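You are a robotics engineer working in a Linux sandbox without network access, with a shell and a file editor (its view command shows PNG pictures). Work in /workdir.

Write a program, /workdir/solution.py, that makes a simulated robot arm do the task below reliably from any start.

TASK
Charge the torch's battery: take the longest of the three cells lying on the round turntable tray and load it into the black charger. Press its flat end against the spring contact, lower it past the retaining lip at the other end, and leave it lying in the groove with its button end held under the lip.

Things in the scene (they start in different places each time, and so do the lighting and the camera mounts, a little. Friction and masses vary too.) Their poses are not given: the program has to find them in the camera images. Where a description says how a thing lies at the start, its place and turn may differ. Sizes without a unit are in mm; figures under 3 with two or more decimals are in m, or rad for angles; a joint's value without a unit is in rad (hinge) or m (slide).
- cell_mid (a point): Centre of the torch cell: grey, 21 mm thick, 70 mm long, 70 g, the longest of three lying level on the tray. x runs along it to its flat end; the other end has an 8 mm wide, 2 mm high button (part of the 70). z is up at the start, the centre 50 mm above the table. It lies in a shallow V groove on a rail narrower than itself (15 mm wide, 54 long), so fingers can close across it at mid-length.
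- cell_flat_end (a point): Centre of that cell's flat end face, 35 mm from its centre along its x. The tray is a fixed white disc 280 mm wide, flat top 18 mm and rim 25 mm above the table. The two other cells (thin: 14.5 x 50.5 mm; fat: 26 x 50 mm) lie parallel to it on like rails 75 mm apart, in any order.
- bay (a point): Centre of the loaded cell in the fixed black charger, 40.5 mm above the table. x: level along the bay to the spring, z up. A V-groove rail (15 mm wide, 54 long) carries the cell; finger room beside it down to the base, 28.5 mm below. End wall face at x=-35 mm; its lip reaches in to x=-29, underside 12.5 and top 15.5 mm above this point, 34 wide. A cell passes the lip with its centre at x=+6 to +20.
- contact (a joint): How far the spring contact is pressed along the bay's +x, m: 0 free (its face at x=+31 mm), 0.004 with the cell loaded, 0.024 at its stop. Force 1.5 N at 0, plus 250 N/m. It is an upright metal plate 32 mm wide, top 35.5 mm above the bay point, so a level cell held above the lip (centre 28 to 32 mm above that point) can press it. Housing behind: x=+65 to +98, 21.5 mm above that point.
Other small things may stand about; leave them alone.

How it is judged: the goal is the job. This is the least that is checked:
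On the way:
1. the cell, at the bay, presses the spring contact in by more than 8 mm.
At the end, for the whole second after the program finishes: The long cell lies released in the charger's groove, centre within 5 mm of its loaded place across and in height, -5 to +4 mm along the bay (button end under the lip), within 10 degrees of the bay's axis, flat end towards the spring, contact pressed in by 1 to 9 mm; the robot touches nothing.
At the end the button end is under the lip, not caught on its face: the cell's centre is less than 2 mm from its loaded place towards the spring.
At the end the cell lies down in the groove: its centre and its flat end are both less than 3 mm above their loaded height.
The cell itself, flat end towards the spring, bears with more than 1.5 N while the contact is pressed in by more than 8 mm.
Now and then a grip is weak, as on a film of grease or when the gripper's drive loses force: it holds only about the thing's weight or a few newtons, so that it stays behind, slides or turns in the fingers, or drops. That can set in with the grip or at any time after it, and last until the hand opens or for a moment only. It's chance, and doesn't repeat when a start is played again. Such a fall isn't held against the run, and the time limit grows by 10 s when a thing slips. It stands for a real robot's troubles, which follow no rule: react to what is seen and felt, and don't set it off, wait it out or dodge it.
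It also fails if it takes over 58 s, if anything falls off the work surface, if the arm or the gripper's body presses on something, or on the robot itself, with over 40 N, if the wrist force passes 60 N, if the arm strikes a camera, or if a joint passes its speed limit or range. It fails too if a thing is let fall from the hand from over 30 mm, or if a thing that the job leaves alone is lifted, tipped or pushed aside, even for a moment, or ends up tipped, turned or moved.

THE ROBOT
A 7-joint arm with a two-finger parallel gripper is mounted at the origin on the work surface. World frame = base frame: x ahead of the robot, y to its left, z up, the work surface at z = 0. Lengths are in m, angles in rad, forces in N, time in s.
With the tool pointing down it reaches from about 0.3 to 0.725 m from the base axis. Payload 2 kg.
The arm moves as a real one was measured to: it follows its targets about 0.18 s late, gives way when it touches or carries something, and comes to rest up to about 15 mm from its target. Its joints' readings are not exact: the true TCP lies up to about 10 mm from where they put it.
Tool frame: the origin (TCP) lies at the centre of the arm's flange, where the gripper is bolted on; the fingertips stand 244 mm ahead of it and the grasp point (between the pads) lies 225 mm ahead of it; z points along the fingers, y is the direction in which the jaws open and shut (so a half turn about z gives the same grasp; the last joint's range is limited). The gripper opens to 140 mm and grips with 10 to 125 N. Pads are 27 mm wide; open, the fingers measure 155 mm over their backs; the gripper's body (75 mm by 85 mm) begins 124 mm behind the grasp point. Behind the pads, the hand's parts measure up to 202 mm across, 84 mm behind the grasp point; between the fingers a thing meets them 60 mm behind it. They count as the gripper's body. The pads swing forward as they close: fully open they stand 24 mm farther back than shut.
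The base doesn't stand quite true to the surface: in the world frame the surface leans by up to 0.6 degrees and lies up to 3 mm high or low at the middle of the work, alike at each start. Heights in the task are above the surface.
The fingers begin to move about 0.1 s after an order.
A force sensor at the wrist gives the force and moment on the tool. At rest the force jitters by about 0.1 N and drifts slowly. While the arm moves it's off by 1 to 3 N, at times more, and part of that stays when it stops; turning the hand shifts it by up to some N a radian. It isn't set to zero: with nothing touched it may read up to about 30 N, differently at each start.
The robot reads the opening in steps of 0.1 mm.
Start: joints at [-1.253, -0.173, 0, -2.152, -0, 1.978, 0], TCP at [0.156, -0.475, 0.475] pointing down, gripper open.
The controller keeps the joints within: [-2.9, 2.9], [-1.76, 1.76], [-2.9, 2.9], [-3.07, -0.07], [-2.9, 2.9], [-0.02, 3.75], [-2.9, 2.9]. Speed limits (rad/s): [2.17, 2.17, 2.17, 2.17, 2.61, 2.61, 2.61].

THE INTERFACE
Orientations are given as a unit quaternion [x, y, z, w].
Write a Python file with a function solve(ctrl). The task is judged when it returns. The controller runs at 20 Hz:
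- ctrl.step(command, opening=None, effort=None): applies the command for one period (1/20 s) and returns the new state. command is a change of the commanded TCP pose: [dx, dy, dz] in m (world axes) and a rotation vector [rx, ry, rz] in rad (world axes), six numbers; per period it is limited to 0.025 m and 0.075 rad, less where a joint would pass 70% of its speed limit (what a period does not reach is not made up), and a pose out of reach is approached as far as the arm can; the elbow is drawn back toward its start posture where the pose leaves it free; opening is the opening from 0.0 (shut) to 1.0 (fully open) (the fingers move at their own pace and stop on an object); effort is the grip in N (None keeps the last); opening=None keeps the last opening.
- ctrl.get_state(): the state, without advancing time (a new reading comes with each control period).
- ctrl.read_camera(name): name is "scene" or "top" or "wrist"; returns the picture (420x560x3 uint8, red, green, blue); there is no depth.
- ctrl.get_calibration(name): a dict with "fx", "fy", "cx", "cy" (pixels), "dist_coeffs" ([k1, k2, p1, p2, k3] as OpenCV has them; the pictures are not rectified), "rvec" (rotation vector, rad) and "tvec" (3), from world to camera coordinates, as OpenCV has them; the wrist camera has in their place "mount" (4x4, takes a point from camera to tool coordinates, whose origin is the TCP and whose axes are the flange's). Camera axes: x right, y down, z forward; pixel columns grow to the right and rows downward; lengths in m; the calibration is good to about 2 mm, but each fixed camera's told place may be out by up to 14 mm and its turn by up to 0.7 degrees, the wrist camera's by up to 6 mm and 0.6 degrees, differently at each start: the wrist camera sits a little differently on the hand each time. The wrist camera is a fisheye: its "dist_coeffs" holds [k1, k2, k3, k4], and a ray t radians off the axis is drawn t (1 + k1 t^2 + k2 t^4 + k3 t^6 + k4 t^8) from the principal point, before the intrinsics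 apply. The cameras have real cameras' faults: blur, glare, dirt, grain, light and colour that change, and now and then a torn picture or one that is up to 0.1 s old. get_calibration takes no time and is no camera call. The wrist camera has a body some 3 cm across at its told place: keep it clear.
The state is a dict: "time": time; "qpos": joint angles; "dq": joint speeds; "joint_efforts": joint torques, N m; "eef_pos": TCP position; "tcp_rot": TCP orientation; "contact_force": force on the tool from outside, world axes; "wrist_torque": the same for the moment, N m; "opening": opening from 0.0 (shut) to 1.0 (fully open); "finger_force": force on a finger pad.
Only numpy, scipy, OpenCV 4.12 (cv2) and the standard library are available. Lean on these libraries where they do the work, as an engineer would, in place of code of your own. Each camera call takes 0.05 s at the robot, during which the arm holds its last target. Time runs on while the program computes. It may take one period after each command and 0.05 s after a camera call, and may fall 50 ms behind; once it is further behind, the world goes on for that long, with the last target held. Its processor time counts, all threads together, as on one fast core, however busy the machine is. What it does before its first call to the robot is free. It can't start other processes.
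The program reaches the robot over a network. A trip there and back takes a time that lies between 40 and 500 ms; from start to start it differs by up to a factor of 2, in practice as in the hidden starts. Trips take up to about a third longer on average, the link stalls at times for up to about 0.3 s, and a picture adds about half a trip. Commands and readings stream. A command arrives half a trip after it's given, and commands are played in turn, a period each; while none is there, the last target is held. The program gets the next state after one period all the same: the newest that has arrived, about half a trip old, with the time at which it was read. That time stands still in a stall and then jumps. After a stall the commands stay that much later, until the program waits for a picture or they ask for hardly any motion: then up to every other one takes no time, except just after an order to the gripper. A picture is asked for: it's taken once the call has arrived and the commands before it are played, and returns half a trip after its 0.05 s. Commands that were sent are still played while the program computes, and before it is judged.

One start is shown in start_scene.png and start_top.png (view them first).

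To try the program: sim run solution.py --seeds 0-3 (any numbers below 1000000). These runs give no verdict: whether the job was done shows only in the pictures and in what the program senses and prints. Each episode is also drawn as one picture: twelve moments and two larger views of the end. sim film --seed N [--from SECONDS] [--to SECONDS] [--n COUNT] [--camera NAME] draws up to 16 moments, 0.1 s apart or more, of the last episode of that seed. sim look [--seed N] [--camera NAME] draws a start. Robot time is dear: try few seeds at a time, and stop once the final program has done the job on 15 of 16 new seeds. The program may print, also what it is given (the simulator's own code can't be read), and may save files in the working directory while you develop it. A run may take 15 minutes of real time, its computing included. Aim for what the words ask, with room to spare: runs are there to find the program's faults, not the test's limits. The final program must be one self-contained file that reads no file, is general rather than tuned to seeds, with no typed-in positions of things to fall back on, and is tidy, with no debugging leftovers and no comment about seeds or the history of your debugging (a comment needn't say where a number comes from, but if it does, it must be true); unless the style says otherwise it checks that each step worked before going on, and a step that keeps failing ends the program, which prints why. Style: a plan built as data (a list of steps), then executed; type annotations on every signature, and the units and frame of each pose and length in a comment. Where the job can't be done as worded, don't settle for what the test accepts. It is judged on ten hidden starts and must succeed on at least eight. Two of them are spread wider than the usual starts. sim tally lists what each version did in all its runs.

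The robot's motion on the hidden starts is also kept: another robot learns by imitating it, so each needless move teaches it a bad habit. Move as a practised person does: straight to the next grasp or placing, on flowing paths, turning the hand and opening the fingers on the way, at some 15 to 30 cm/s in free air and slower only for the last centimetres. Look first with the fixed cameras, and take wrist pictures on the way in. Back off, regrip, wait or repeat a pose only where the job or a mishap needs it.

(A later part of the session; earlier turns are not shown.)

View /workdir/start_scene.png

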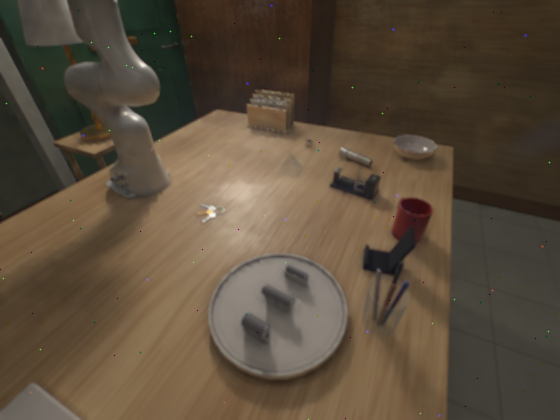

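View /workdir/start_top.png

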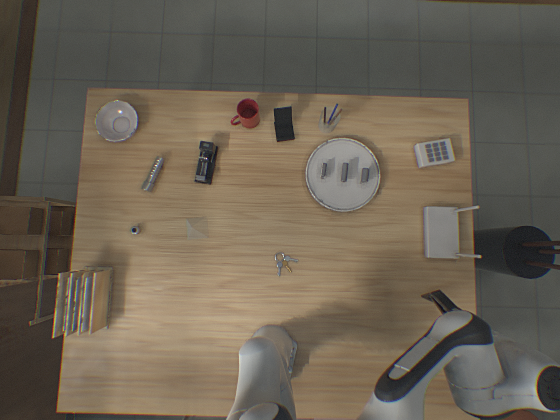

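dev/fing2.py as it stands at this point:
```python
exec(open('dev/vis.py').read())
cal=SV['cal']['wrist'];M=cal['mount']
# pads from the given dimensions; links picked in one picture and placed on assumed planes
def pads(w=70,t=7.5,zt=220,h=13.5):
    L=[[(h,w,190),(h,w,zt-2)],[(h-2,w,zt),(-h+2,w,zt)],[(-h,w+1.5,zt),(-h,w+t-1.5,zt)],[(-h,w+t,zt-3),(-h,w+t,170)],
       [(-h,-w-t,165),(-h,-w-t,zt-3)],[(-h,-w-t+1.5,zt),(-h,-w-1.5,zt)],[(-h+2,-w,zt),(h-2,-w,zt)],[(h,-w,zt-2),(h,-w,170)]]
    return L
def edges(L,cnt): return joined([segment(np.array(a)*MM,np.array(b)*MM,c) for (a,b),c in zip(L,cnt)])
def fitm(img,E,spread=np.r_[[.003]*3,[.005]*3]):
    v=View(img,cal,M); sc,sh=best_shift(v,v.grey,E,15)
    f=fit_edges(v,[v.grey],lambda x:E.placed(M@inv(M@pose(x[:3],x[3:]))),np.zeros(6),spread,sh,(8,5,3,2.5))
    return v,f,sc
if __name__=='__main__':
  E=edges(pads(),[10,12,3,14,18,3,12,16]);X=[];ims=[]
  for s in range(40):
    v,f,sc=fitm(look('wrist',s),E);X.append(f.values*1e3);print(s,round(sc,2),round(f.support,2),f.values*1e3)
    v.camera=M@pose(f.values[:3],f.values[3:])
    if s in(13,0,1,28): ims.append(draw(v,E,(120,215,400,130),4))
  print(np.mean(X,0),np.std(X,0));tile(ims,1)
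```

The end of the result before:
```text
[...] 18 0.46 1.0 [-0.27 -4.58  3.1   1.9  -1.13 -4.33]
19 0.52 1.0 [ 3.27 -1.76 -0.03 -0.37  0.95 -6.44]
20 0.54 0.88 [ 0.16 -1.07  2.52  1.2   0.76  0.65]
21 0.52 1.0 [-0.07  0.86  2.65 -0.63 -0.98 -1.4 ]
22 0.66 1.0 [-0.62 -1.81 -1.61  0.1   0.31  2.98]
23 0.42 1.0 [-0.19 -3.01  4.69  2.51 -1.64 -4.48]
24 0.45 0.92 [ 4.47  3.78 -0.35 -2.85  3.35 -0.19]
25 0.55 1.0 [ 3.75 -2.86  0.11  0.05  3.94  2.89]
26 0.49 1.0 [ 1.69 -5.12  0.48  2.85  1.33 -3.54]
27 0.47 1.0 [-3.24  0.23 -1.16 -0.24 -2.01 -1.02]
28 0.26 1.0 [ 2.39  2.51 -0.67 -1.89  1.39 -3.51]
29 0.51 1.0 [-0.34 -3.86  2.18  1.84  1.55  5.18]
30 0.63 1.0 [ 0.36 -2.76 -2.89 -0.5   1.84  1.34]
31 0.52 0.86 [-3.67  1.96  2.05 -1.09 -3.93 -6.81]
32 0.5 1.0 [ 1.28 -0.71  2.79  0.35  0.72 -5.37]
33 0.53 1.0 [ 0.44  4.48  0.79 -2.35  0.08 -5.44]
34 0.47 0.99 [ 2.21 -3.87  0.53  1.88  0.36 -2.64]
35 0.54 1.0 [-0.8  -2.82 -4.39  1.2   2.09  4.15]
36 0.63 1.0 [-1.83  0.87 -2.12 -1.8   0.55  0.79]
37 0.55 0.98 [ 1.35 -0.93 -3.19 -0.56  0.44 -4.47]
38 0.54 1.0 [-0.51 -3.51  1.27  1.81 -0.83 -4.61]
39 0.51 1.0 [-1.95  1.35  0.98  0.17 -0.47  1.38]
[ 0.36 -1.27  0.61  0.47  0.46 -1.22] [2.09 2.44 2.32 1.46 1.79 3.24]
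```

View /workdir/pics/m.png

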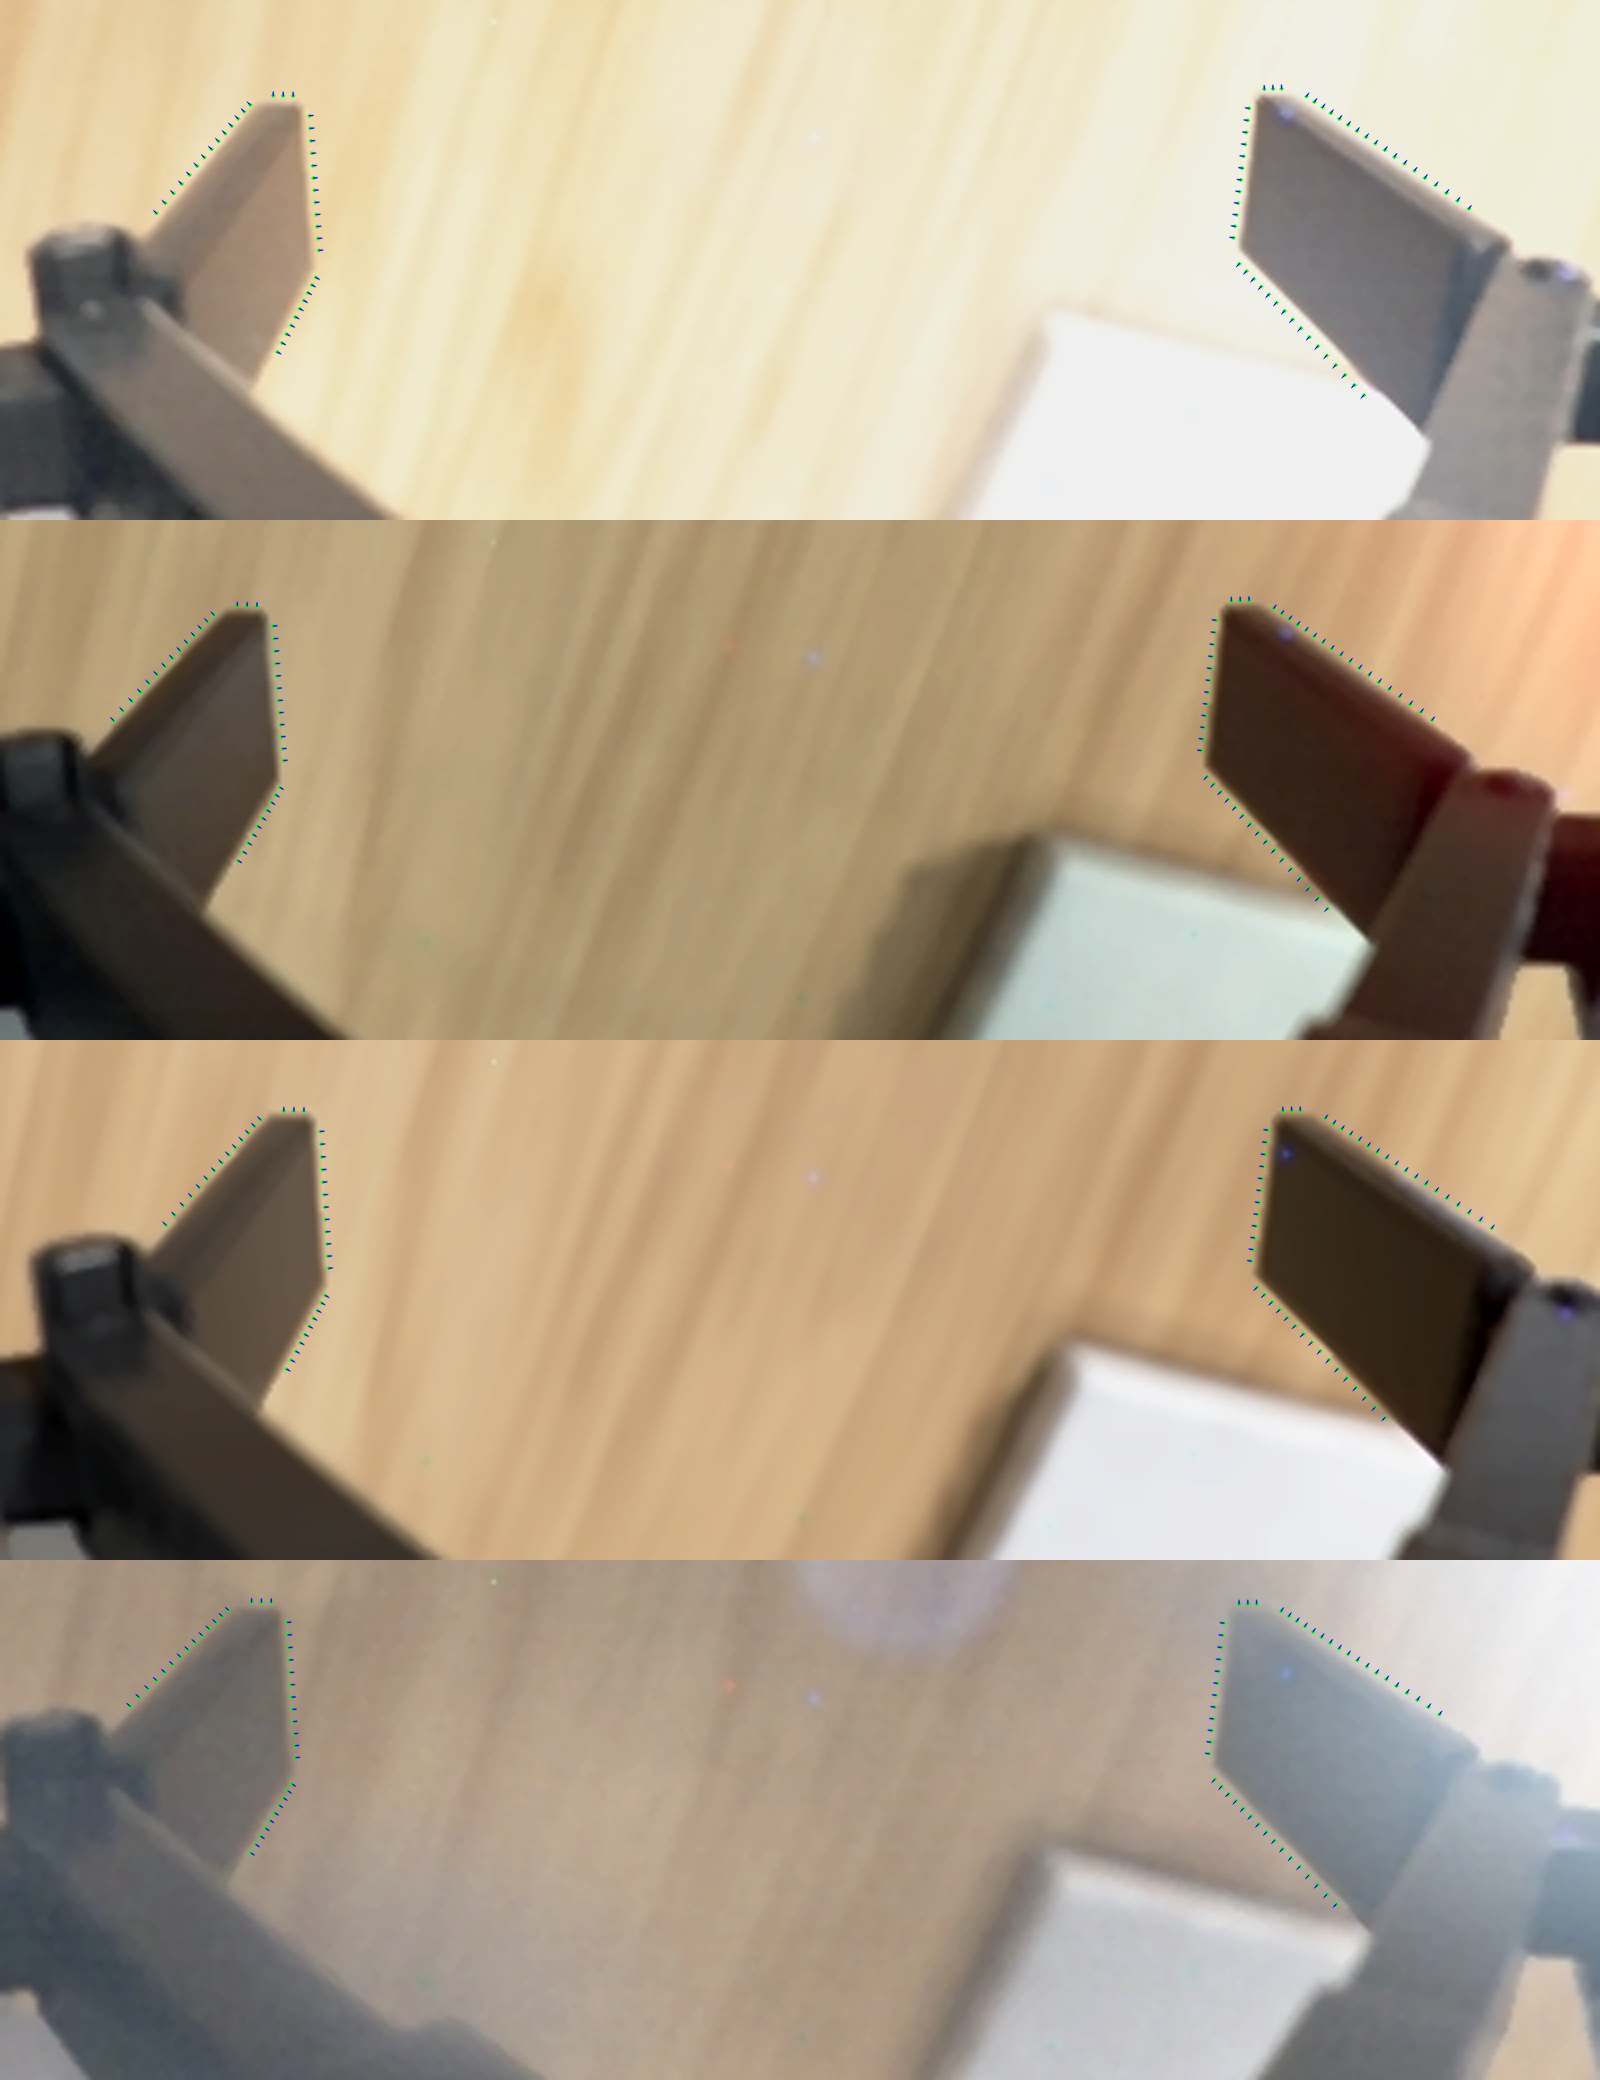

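```bash
cd /workdir; cat > src/c_models.py <<'E'


# ---------------------------------------------------------------- shapes of the things

CELL_RADIUS, CELL_HALF, BUTTON = 10.5 * MM, 35 * MM, 2 * MM  # m
CELL_SIZES = MM * np.array([[10.5, 35], [7.25, 25.25], [13, 25]])  # radius, half length; ours first
RAIL_HEIGHT, RAIL_SPACING = 50 * MM, 75 * MM  # m: our cell's centre above the table; rail to rail
TRAY_RADIUS, TRAY_FLOOR, TRAY_RIM = 140 * MM, 18 * MM, 25 * MM  # m; the last two above the table
BAY_HEIGHT = 40.5 * MM  # m above the table
FULL_OPENING = 140 * MM  # m

# Lowest and highest corners (m, bay frame) and whether the part is grey (1), black (0) or
# shiny (nan). Sizes that the task does not give were measured in wrist pictures.
CHARGER_BOXES = MM * np.array([
    [[-48, -28, -40.5], [100, 28, -28.5]],  # base
    [[-43, -17, 12.5], [-29, 17, 15.5]],    # lip
    [[-43, -17, -28.5], [-35, 17, 12.5]],   # end wall
    [[65, -22, -28.5], [98, 22, 21.5]],     # housing
    [[77, -10, 21], [87, 10, 21.8]],        # display
    [[31, -22, -28.5], [65, 22, 8]],        # spring and guides
    [[31, -16, 8], [36, 16, 35.5]],         # contact plate
    [[-27, -7.5, -28.5], [27, 7.5, -8]],    # rail
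])
CHARGER_TONES = np.array([0, 1, 0, 0, 1, np.nan, np.nan, np.nan])
TABLE_TONE = 1.0


def pad_edges() -> Edges:
    """Outline of the fully open pads as the wrist camera sees it (tool frame)."""
    left = [((13.5, 70, 190), (13.5, 70, 218), 10), ((11.5, 70, 220), (-11.5, 70, 220), 12),
            ((-13.5, 71.5, 220), (-13.5, 76, 220), 3), ((-13.5, 77.5, 217), (-13.5, 77.5, 170), 14)]
    mirror = np.array([1, -1, 1])
    lines = left + [(mirror * end, mirror * start, count) for start, end, count in left]
    return joined([segment(MM * np.array(a), MM * np.array(b), count) for a, b, count in lines])


def gripper_boxes(gap: float) -> Array:
    """Boxes (m, tool frame) that hold the fingers and their links when `gap` (m) apart."""
    y = gap / 2 / MM
    back = 24 * (gap / FULL_OPENING) ** 2
    side = MM * np.array([[[-15, y - 2, 160 - back], [15, y + 9, 247 - back]],
                          [[-17, y - 3, 140 - back], [17, y + 18, 190 - back]],
                          [[-19, y - 8, 125 - back], [17, y + 34, 165 - back]],
                          [[-22, 0, 60], [22, y + 50, 130 - back]]])
    other = side * (1, -1, 1)
    return np.concatenate([side, np.stack([other.min(axis=1), other.max(axis=1)], axis=1)])


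def cell_box() -> Array:
    """A box (m, cell frame) round the cell, with a margin for blur."""
    half = np.array([CELL_HALF + 3 * MM, CELL_RADIUS + 3 * MM, CELL_RADIUS])
    return np.array([[-half, half]])


def charger_edges(eye: Array, spacing: float = 2 * MM) -> Edges:
    """The charger's edges (bay frame) that part black from grey or from the table.

    `eye` is the camera's position (m, bay frame). Kind 0 borders the table, kind 1 a grey part.
    """
    parts = []
    for (low, high), tone in zip(CHARGER_BOXES, CHARGER_TONES):
        if np.isnan(tone):
            continue
        ring = [(low[0], low[1]), (high[0], low[1]), (high[0], high[1]), (low[0], high[1])]
        for z in (low[2], high[2]):
            for a, b in zip(ring, ring[1:] + ring[:1]):
                count = int(np.hypot(*np.subtract(a, b)) / spacing * (1 + tone)) + 1
                parts.append(segment((*a, z), (*b, z), count, int(tone)))
    edges = joined(parts)
    sight = edges.points - eye
    left = np.cross(edges.along, sight)
    left /= np.linalg.norm(left, axis=1, keepdims=True)

    def tone_beside(distance: float) -> Array:
        hits = ray_hits(eye, edges.points + distance * left, CHARGER_BOXES)
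        return np.where(np.isinf(hits.min(axis=1)), TABLE_TONE, CHARGER_TONES[hits.argmin(axis=1)])

    rise = tone_beside(-0.1 * MM) - tone_beside(0.1 * MM)
    clear = tone_beside(-2 * MM) - tone_beside(2 * MM) == rise
    in_front = ray_hits(eye, edges.points, CHARGER_BOXES).min(axis=1) > 1 - 1e-4
    edges.along *= np.nan_to_num(rise)[:, None]
    return edges[(abs(rise) == 1) & clear & in_front]


def cell_edges(eye: Array, radius: float = CELL_RADIUS, half: float = CELL_HALF,
               kind: int = 0) -> Edges:
    """Outline (cell frame) of a dark cell seen from `eye` (m, cell frame), without its button.

    The long sides come first, then the button end's and the flat end's `END_EDGES` pieces.
    """
    distance = np.hypot(eye[1], eye[2])
    up = np.array([0, eye[1], eye[2]]) / distance
    x, across = np.array([1.0, 0, 0]), np.array([0, up[2], -up[1]])
    lift = radius * radius / distance * up
    near, far = (BUTTON - half) * x, half * x
    parts = [segment(near + 2 * MM * x - radius * across + lift,
                     far - 2 * MM * x - radius * across + lift, SIDE_EDGES, kind),
             segment(far - 2 * MM * x + radius * across + lift,
                     near + 2 * MM * x + radius * across + lift, SIDE_EDGES, kind)]
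    sine = np.linspace(-0.65, 0.65, END_EDGES)[:, None]
    for end, sign in ((near, -1), (far, 1)):
        bulge = -up if sign * (eye[0] - end[0]) > 0 else up
        points = end + radius * (sine * across + np.sqrt(1 - sine ** 2) * bulge)
        parts.append(Edges(points, np.tile(sign * across, (END_EDGES, 1)), np.full(END_EDGES, kind)))
    return joined(parts)


SIDE_EDGES, END_EDGES = 16, 7


def rim_edges(count: int, kind: int = 0) -> Edges:
    """Outer edge of the tray's rim (tray frame), brighter inside."""
    angle = np.linspace(0, 2 * np.pi, count, endpoint=False)
    cos, sin, zero = np.cos(angle), np.sin(angle), np.zeros(count)
    return Edges(np.c_[TRAY_RADIUS * cos, TRAY_RADIUS * sin, zero + TRAY_RIM],
                 np.c_[sin, -cos, zero], np.full(count, kind))


def rail_place(which: int, slot: int, slide: float = 0.0) -> Array:
    """Pose (tray frame) of cell `which` on rail `slot` (-1, 0, 1), slid along it by `slide` (m)."""
    sink = 1.15 * (CELL_RADIUS - CELL_SIZES[which, 0])  # a thinner cell lies lower in a V groove
    return pose((slide, slot * RAIL_SPACING, RAIL_HEIGHT - sink))
E
cat > dev/chg.py <<'E'
exec(open('dev/vis.py').read())
cal=SV['cal']['wrist'];M0=cal['mount'];PIC={p[0]:p for p in SV['pics']}
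def mount(img,cal):
    M=cal['mount'];E=pad_edges();v=View(img,cal,M); sc,sh=best_shift(v,v.grey,E,15)
    f=fit_edges(v,[v.grey],lambda x:E.placed(M@inv(M@pose(x[:3],x[3:]))),np.zeros(6),np.r_[[.003]*3,[.005]*3],sh,(8,5,3,2.5))
    return M@pose(f.values[:3],f.values[3:])
M=mount(PIC['start'][2],cal)
def tool(s): return pose(s['eef_pos'],Rotation.from_quat(s['tcp_rot']).as_rotvec())
def wview(p):
    T=tool(p[4]);v=View(p[2],cal,T@M);v.blocks=[(T,gripper_boxes(p[4]['opening']*.14))];return v
if __name__=='__main__':
  ims=[]
  for n in('b200','b140','b115','bfwd','bside','btilt'):
    v=wview(PIC[n]);B=level((.48,-.171,.0405),np.radians(11))
    for it in range(2):
      E=charger_edges(transform(inv(B),v.camera[:3,3]));W=E.placed(B);sc,sh=best_shift(v,v.grey,W[v.sees(W.points)],30 if it==0 else 1)
      f=fit_edges(v,[v.grey]*2,lambda x:E.placed(B@pose(x[:3],x[3:])),np.zeros(6),np.array([.02,.02,.01,.005,.005,.1]),sh)
      B=B@pose(f.values[:3],f.values[3:])
    print(n,sc,f.support,B[:3,3]*1e3,np.degrees(Rotation.from_matrix(B[:3,:3]).as_rotvec()));ims.append(draw(v,E.placed(B),f=3.5))
  tile(ims,3)
E
python3 dev/chg.py
```

View /workdir/pics/m.png

```text
b200 0.6071026921272278 0.7963636363636364 [ 471.49 -188.03   75.99] [-0.03 -0.42 10.77]
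b140 0.5627872943878174 0.8596491228070176 [ 472.93 -186.13   68.65] [-0.11 -0.49 11.27]
b115 0.5667369365692139 0.8685446009389671 [ 473.06 -185.61   70.85] [ 0.06 -0.46 11.21]
bfwd 0.4034782946109772 0.6445182724252492 [ 477.33 -183.4    49.13] [-0.85 -0.28 10.22]
bside 0.3827049434185028 0.691699604743083 [ 471.14 -180.93   35.74] [-0.64 -0.13  9.1 ]
btilt 0.506971001625061 0.6751054852320675 [ 476.92 -185.53   47.66] [-0.66 -0.25 10.07]
```

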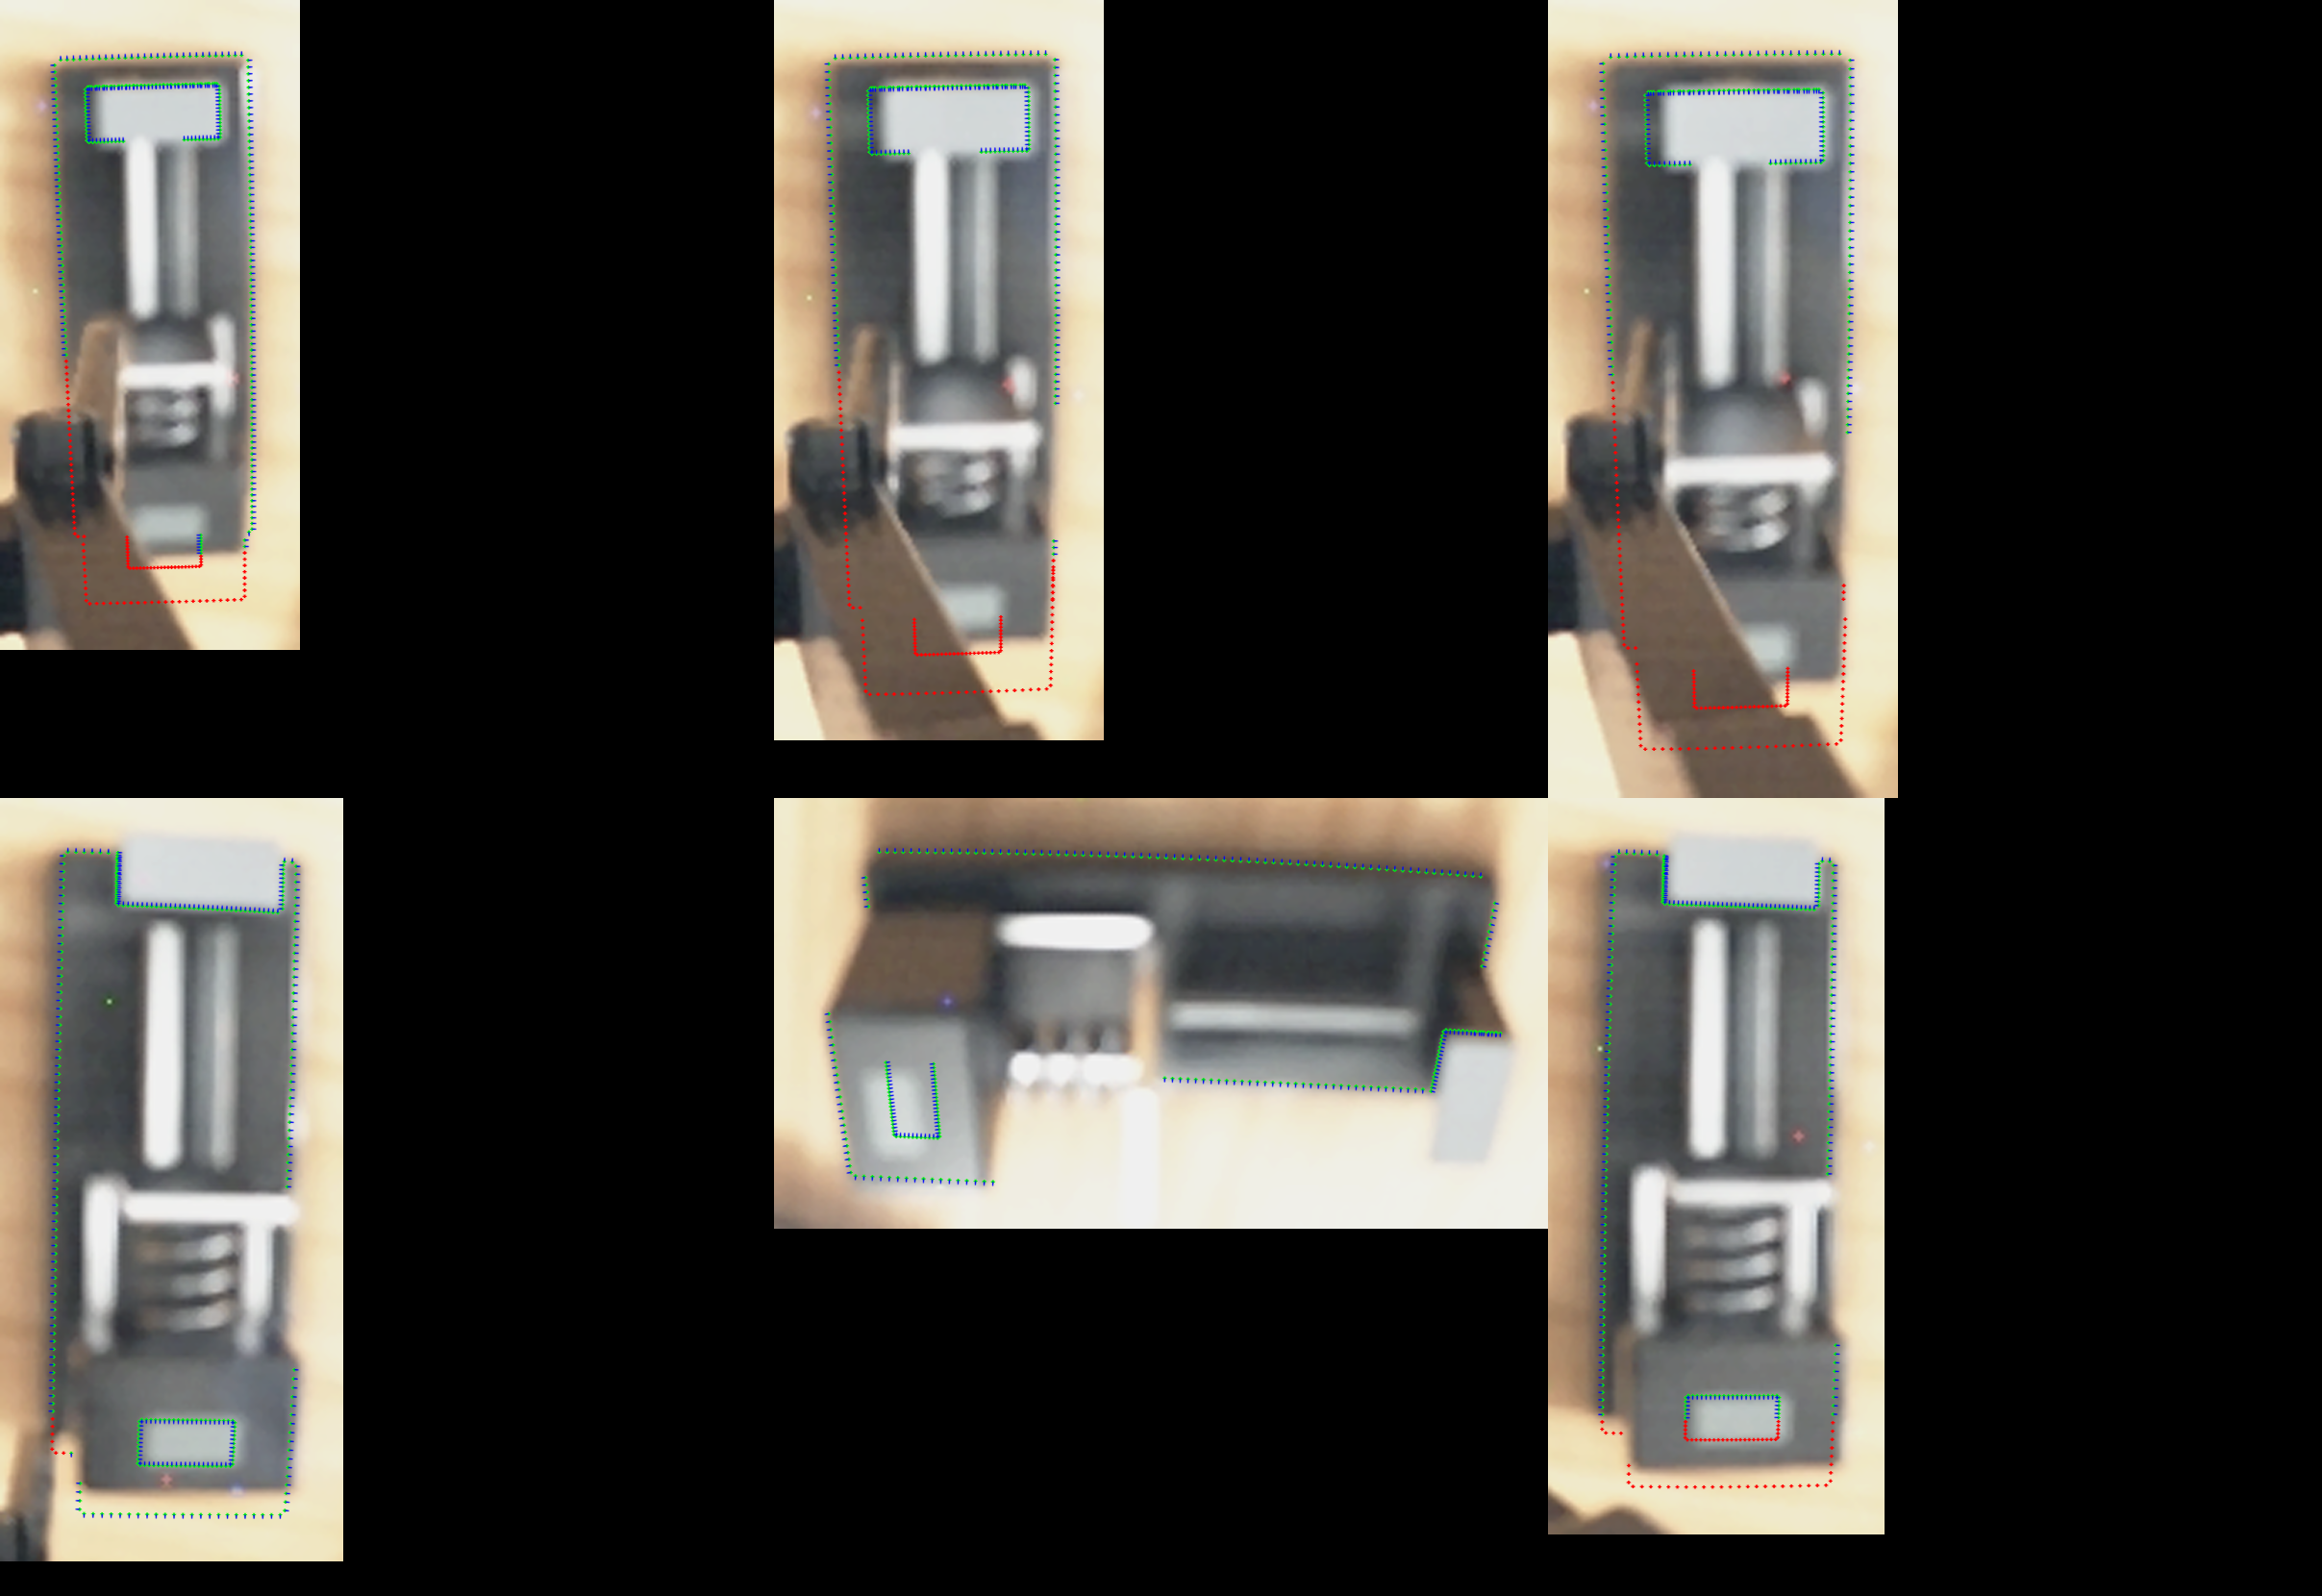

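```bash
cd /workdir; cat > dev/dims.py <<'E'
exec(open('dev/chg.py').read().split("if __name__")[0])
names='bx0 bx1 bw lx0 hw dx0 dx1 dw hx1 lw'.split()
def boxes(d):
    b=B0.copy()/MM
    b[0,:,0]=d[:2];b[0,:,1]=-d[2],d[2];b[1,0,0]=b[2,0,0]=d[3];b[3,:,1]=-d[4],d[4];b[4,:,0]=d[5:7];b[4,:,1]=-d[7],d[7];b[3,1,0]=d[8];b[1,:,1]=b[2,:,1]=-d[9],d[9]
    return b*MM
B0=CHARGER_BOXES.copy()
def solve_dims(groups,d,sd,reaches=(7,6,4,3,2.5,2.5)):
    global CHARGER_BOXES
    d0=d.copy();n=len(d);nv=sum(len(g[1]) for g in groups);ng=len(groups)
    x=np.r_[d,np.zeros(ng*8+nv*3)];x0=x.copy();sc=np.r_[sd,np.tile([20,20,20,10,10,50,1,1],ng),np.full(nv*3,.4)]
    def P(x,g,k): 
        a=x[n+8*g:n+8*g+8];e=x[n+8*ng+3*k:][:3];return groups[g][0]@pose((a[:3]+e)*MM,a[3:6]*MM),a[6:]
    for reach in reaches:
        CHARGER_BOXES=boxes(x[:n]);obs=[];k=0
        for g,(_,vs) in enumerate(groups):
          for v in vs:
            B,bias=P(x,g,k);E=charger_edges(transform(inv(B),v.camera[:3,3]));E=E[v.sees(E.placed(B).points)]
            fr=(E.points[:,None]-CHARGER_BOXES[:,0])/(CHARGER_BOXES[:,1]-CHARGER_BOXES[:,0])
            on=((fr>-1e-6)&(fr<1+1e-6)).all(2)&(((abs(fr)<1e-6)|(abs(fr-1)<1e-6)).sum(2)>=2)&(CHARGER_TONES==E.kind[:,None]);bi=on.argmax(1);fr=fr[np.arange(len(bi)),bi]
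            px,nr=in_picture(v,E.placed(B));px=px+bias[E.kind,None]*nr;off,ok=edge_offsets(v.grey,px,nr,reach)
            obs.append((g,k,v,bi[ok],fr[ok],(px+off[:,None]*nr)[ok],nr[ok],E.kind[ok]));k+=1
        def res(x):
            b=boxes(x[:n]);r=[(x-x0)/sc*2]
            for g,k,v,bi,fr,t,nr,kd in obs:
                B,bias=P(x,g,k);r.append(((v.project(transform(B,b[bi,0]+fr*(b[bi,1]-b[bi,0])))-t)*nr).sum(1)+bias[kd])
            return np.concatenate(r)
        s=least_squares(res,x,loss='soft_l1',f_scale=.5,max_nfev=12);x=s.x
    print(dict(zip(names,x[:n].round(1).tolist())),np.median(abs(s.fun)));print(x[n:n+8*ng].reshape(-1,8));print(x[n+8*ng:].reshape(-1,3).T)
    CHARGER_BOXES=boxes(x[:n]);ims=[];k=0
    for g,(_,vs) in enumerate(groups):
        for v in vs:
            B,_=P(x,g,k);k+=1;ims.append(draw(v,charger_edges(transform(inv(B),v.camera[:3,3])).placed(B),f=3))
    return ims
if __name__=='__main__':
  V=[wview(PIC[n]) for n in('b200','b140','b115','bfwd','bside','btilt')]
  tile(solve_dims([(level((.475,-.184,.042),np.radians(10.5)),V)],np.array([-48,100,30,-44,23,79,90,11,98,17.]),np.array([5,5,5,5,5,5,5,5,.05,.05])),3)
E
python3 dev/dims.py
```

View /workdir/pics/m.png

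```text
{'bx0': -47.7, 'bx1': 100.1, 'bw': 31.0, 'lx0': -45.2, 'hw': 22.5, 'dx0': 80.5, 'dx1': 91.0, 'dw': 10.5, 'hx1': 98.0, 'lw': 17.0} 0.3923404405150079
[[  0.15   0.47   0.04 -60.45  24.06  10.12  -0.56  -0.66]]
[[-0.67  0.13  0.8   0.57 -3.48 -0.13]
 [-2.48 -0.35  0.84  0.39  1.81 -1.57]
 [ 0.04  0.04  0.07 -0.07 -2.31  0.03]]
```

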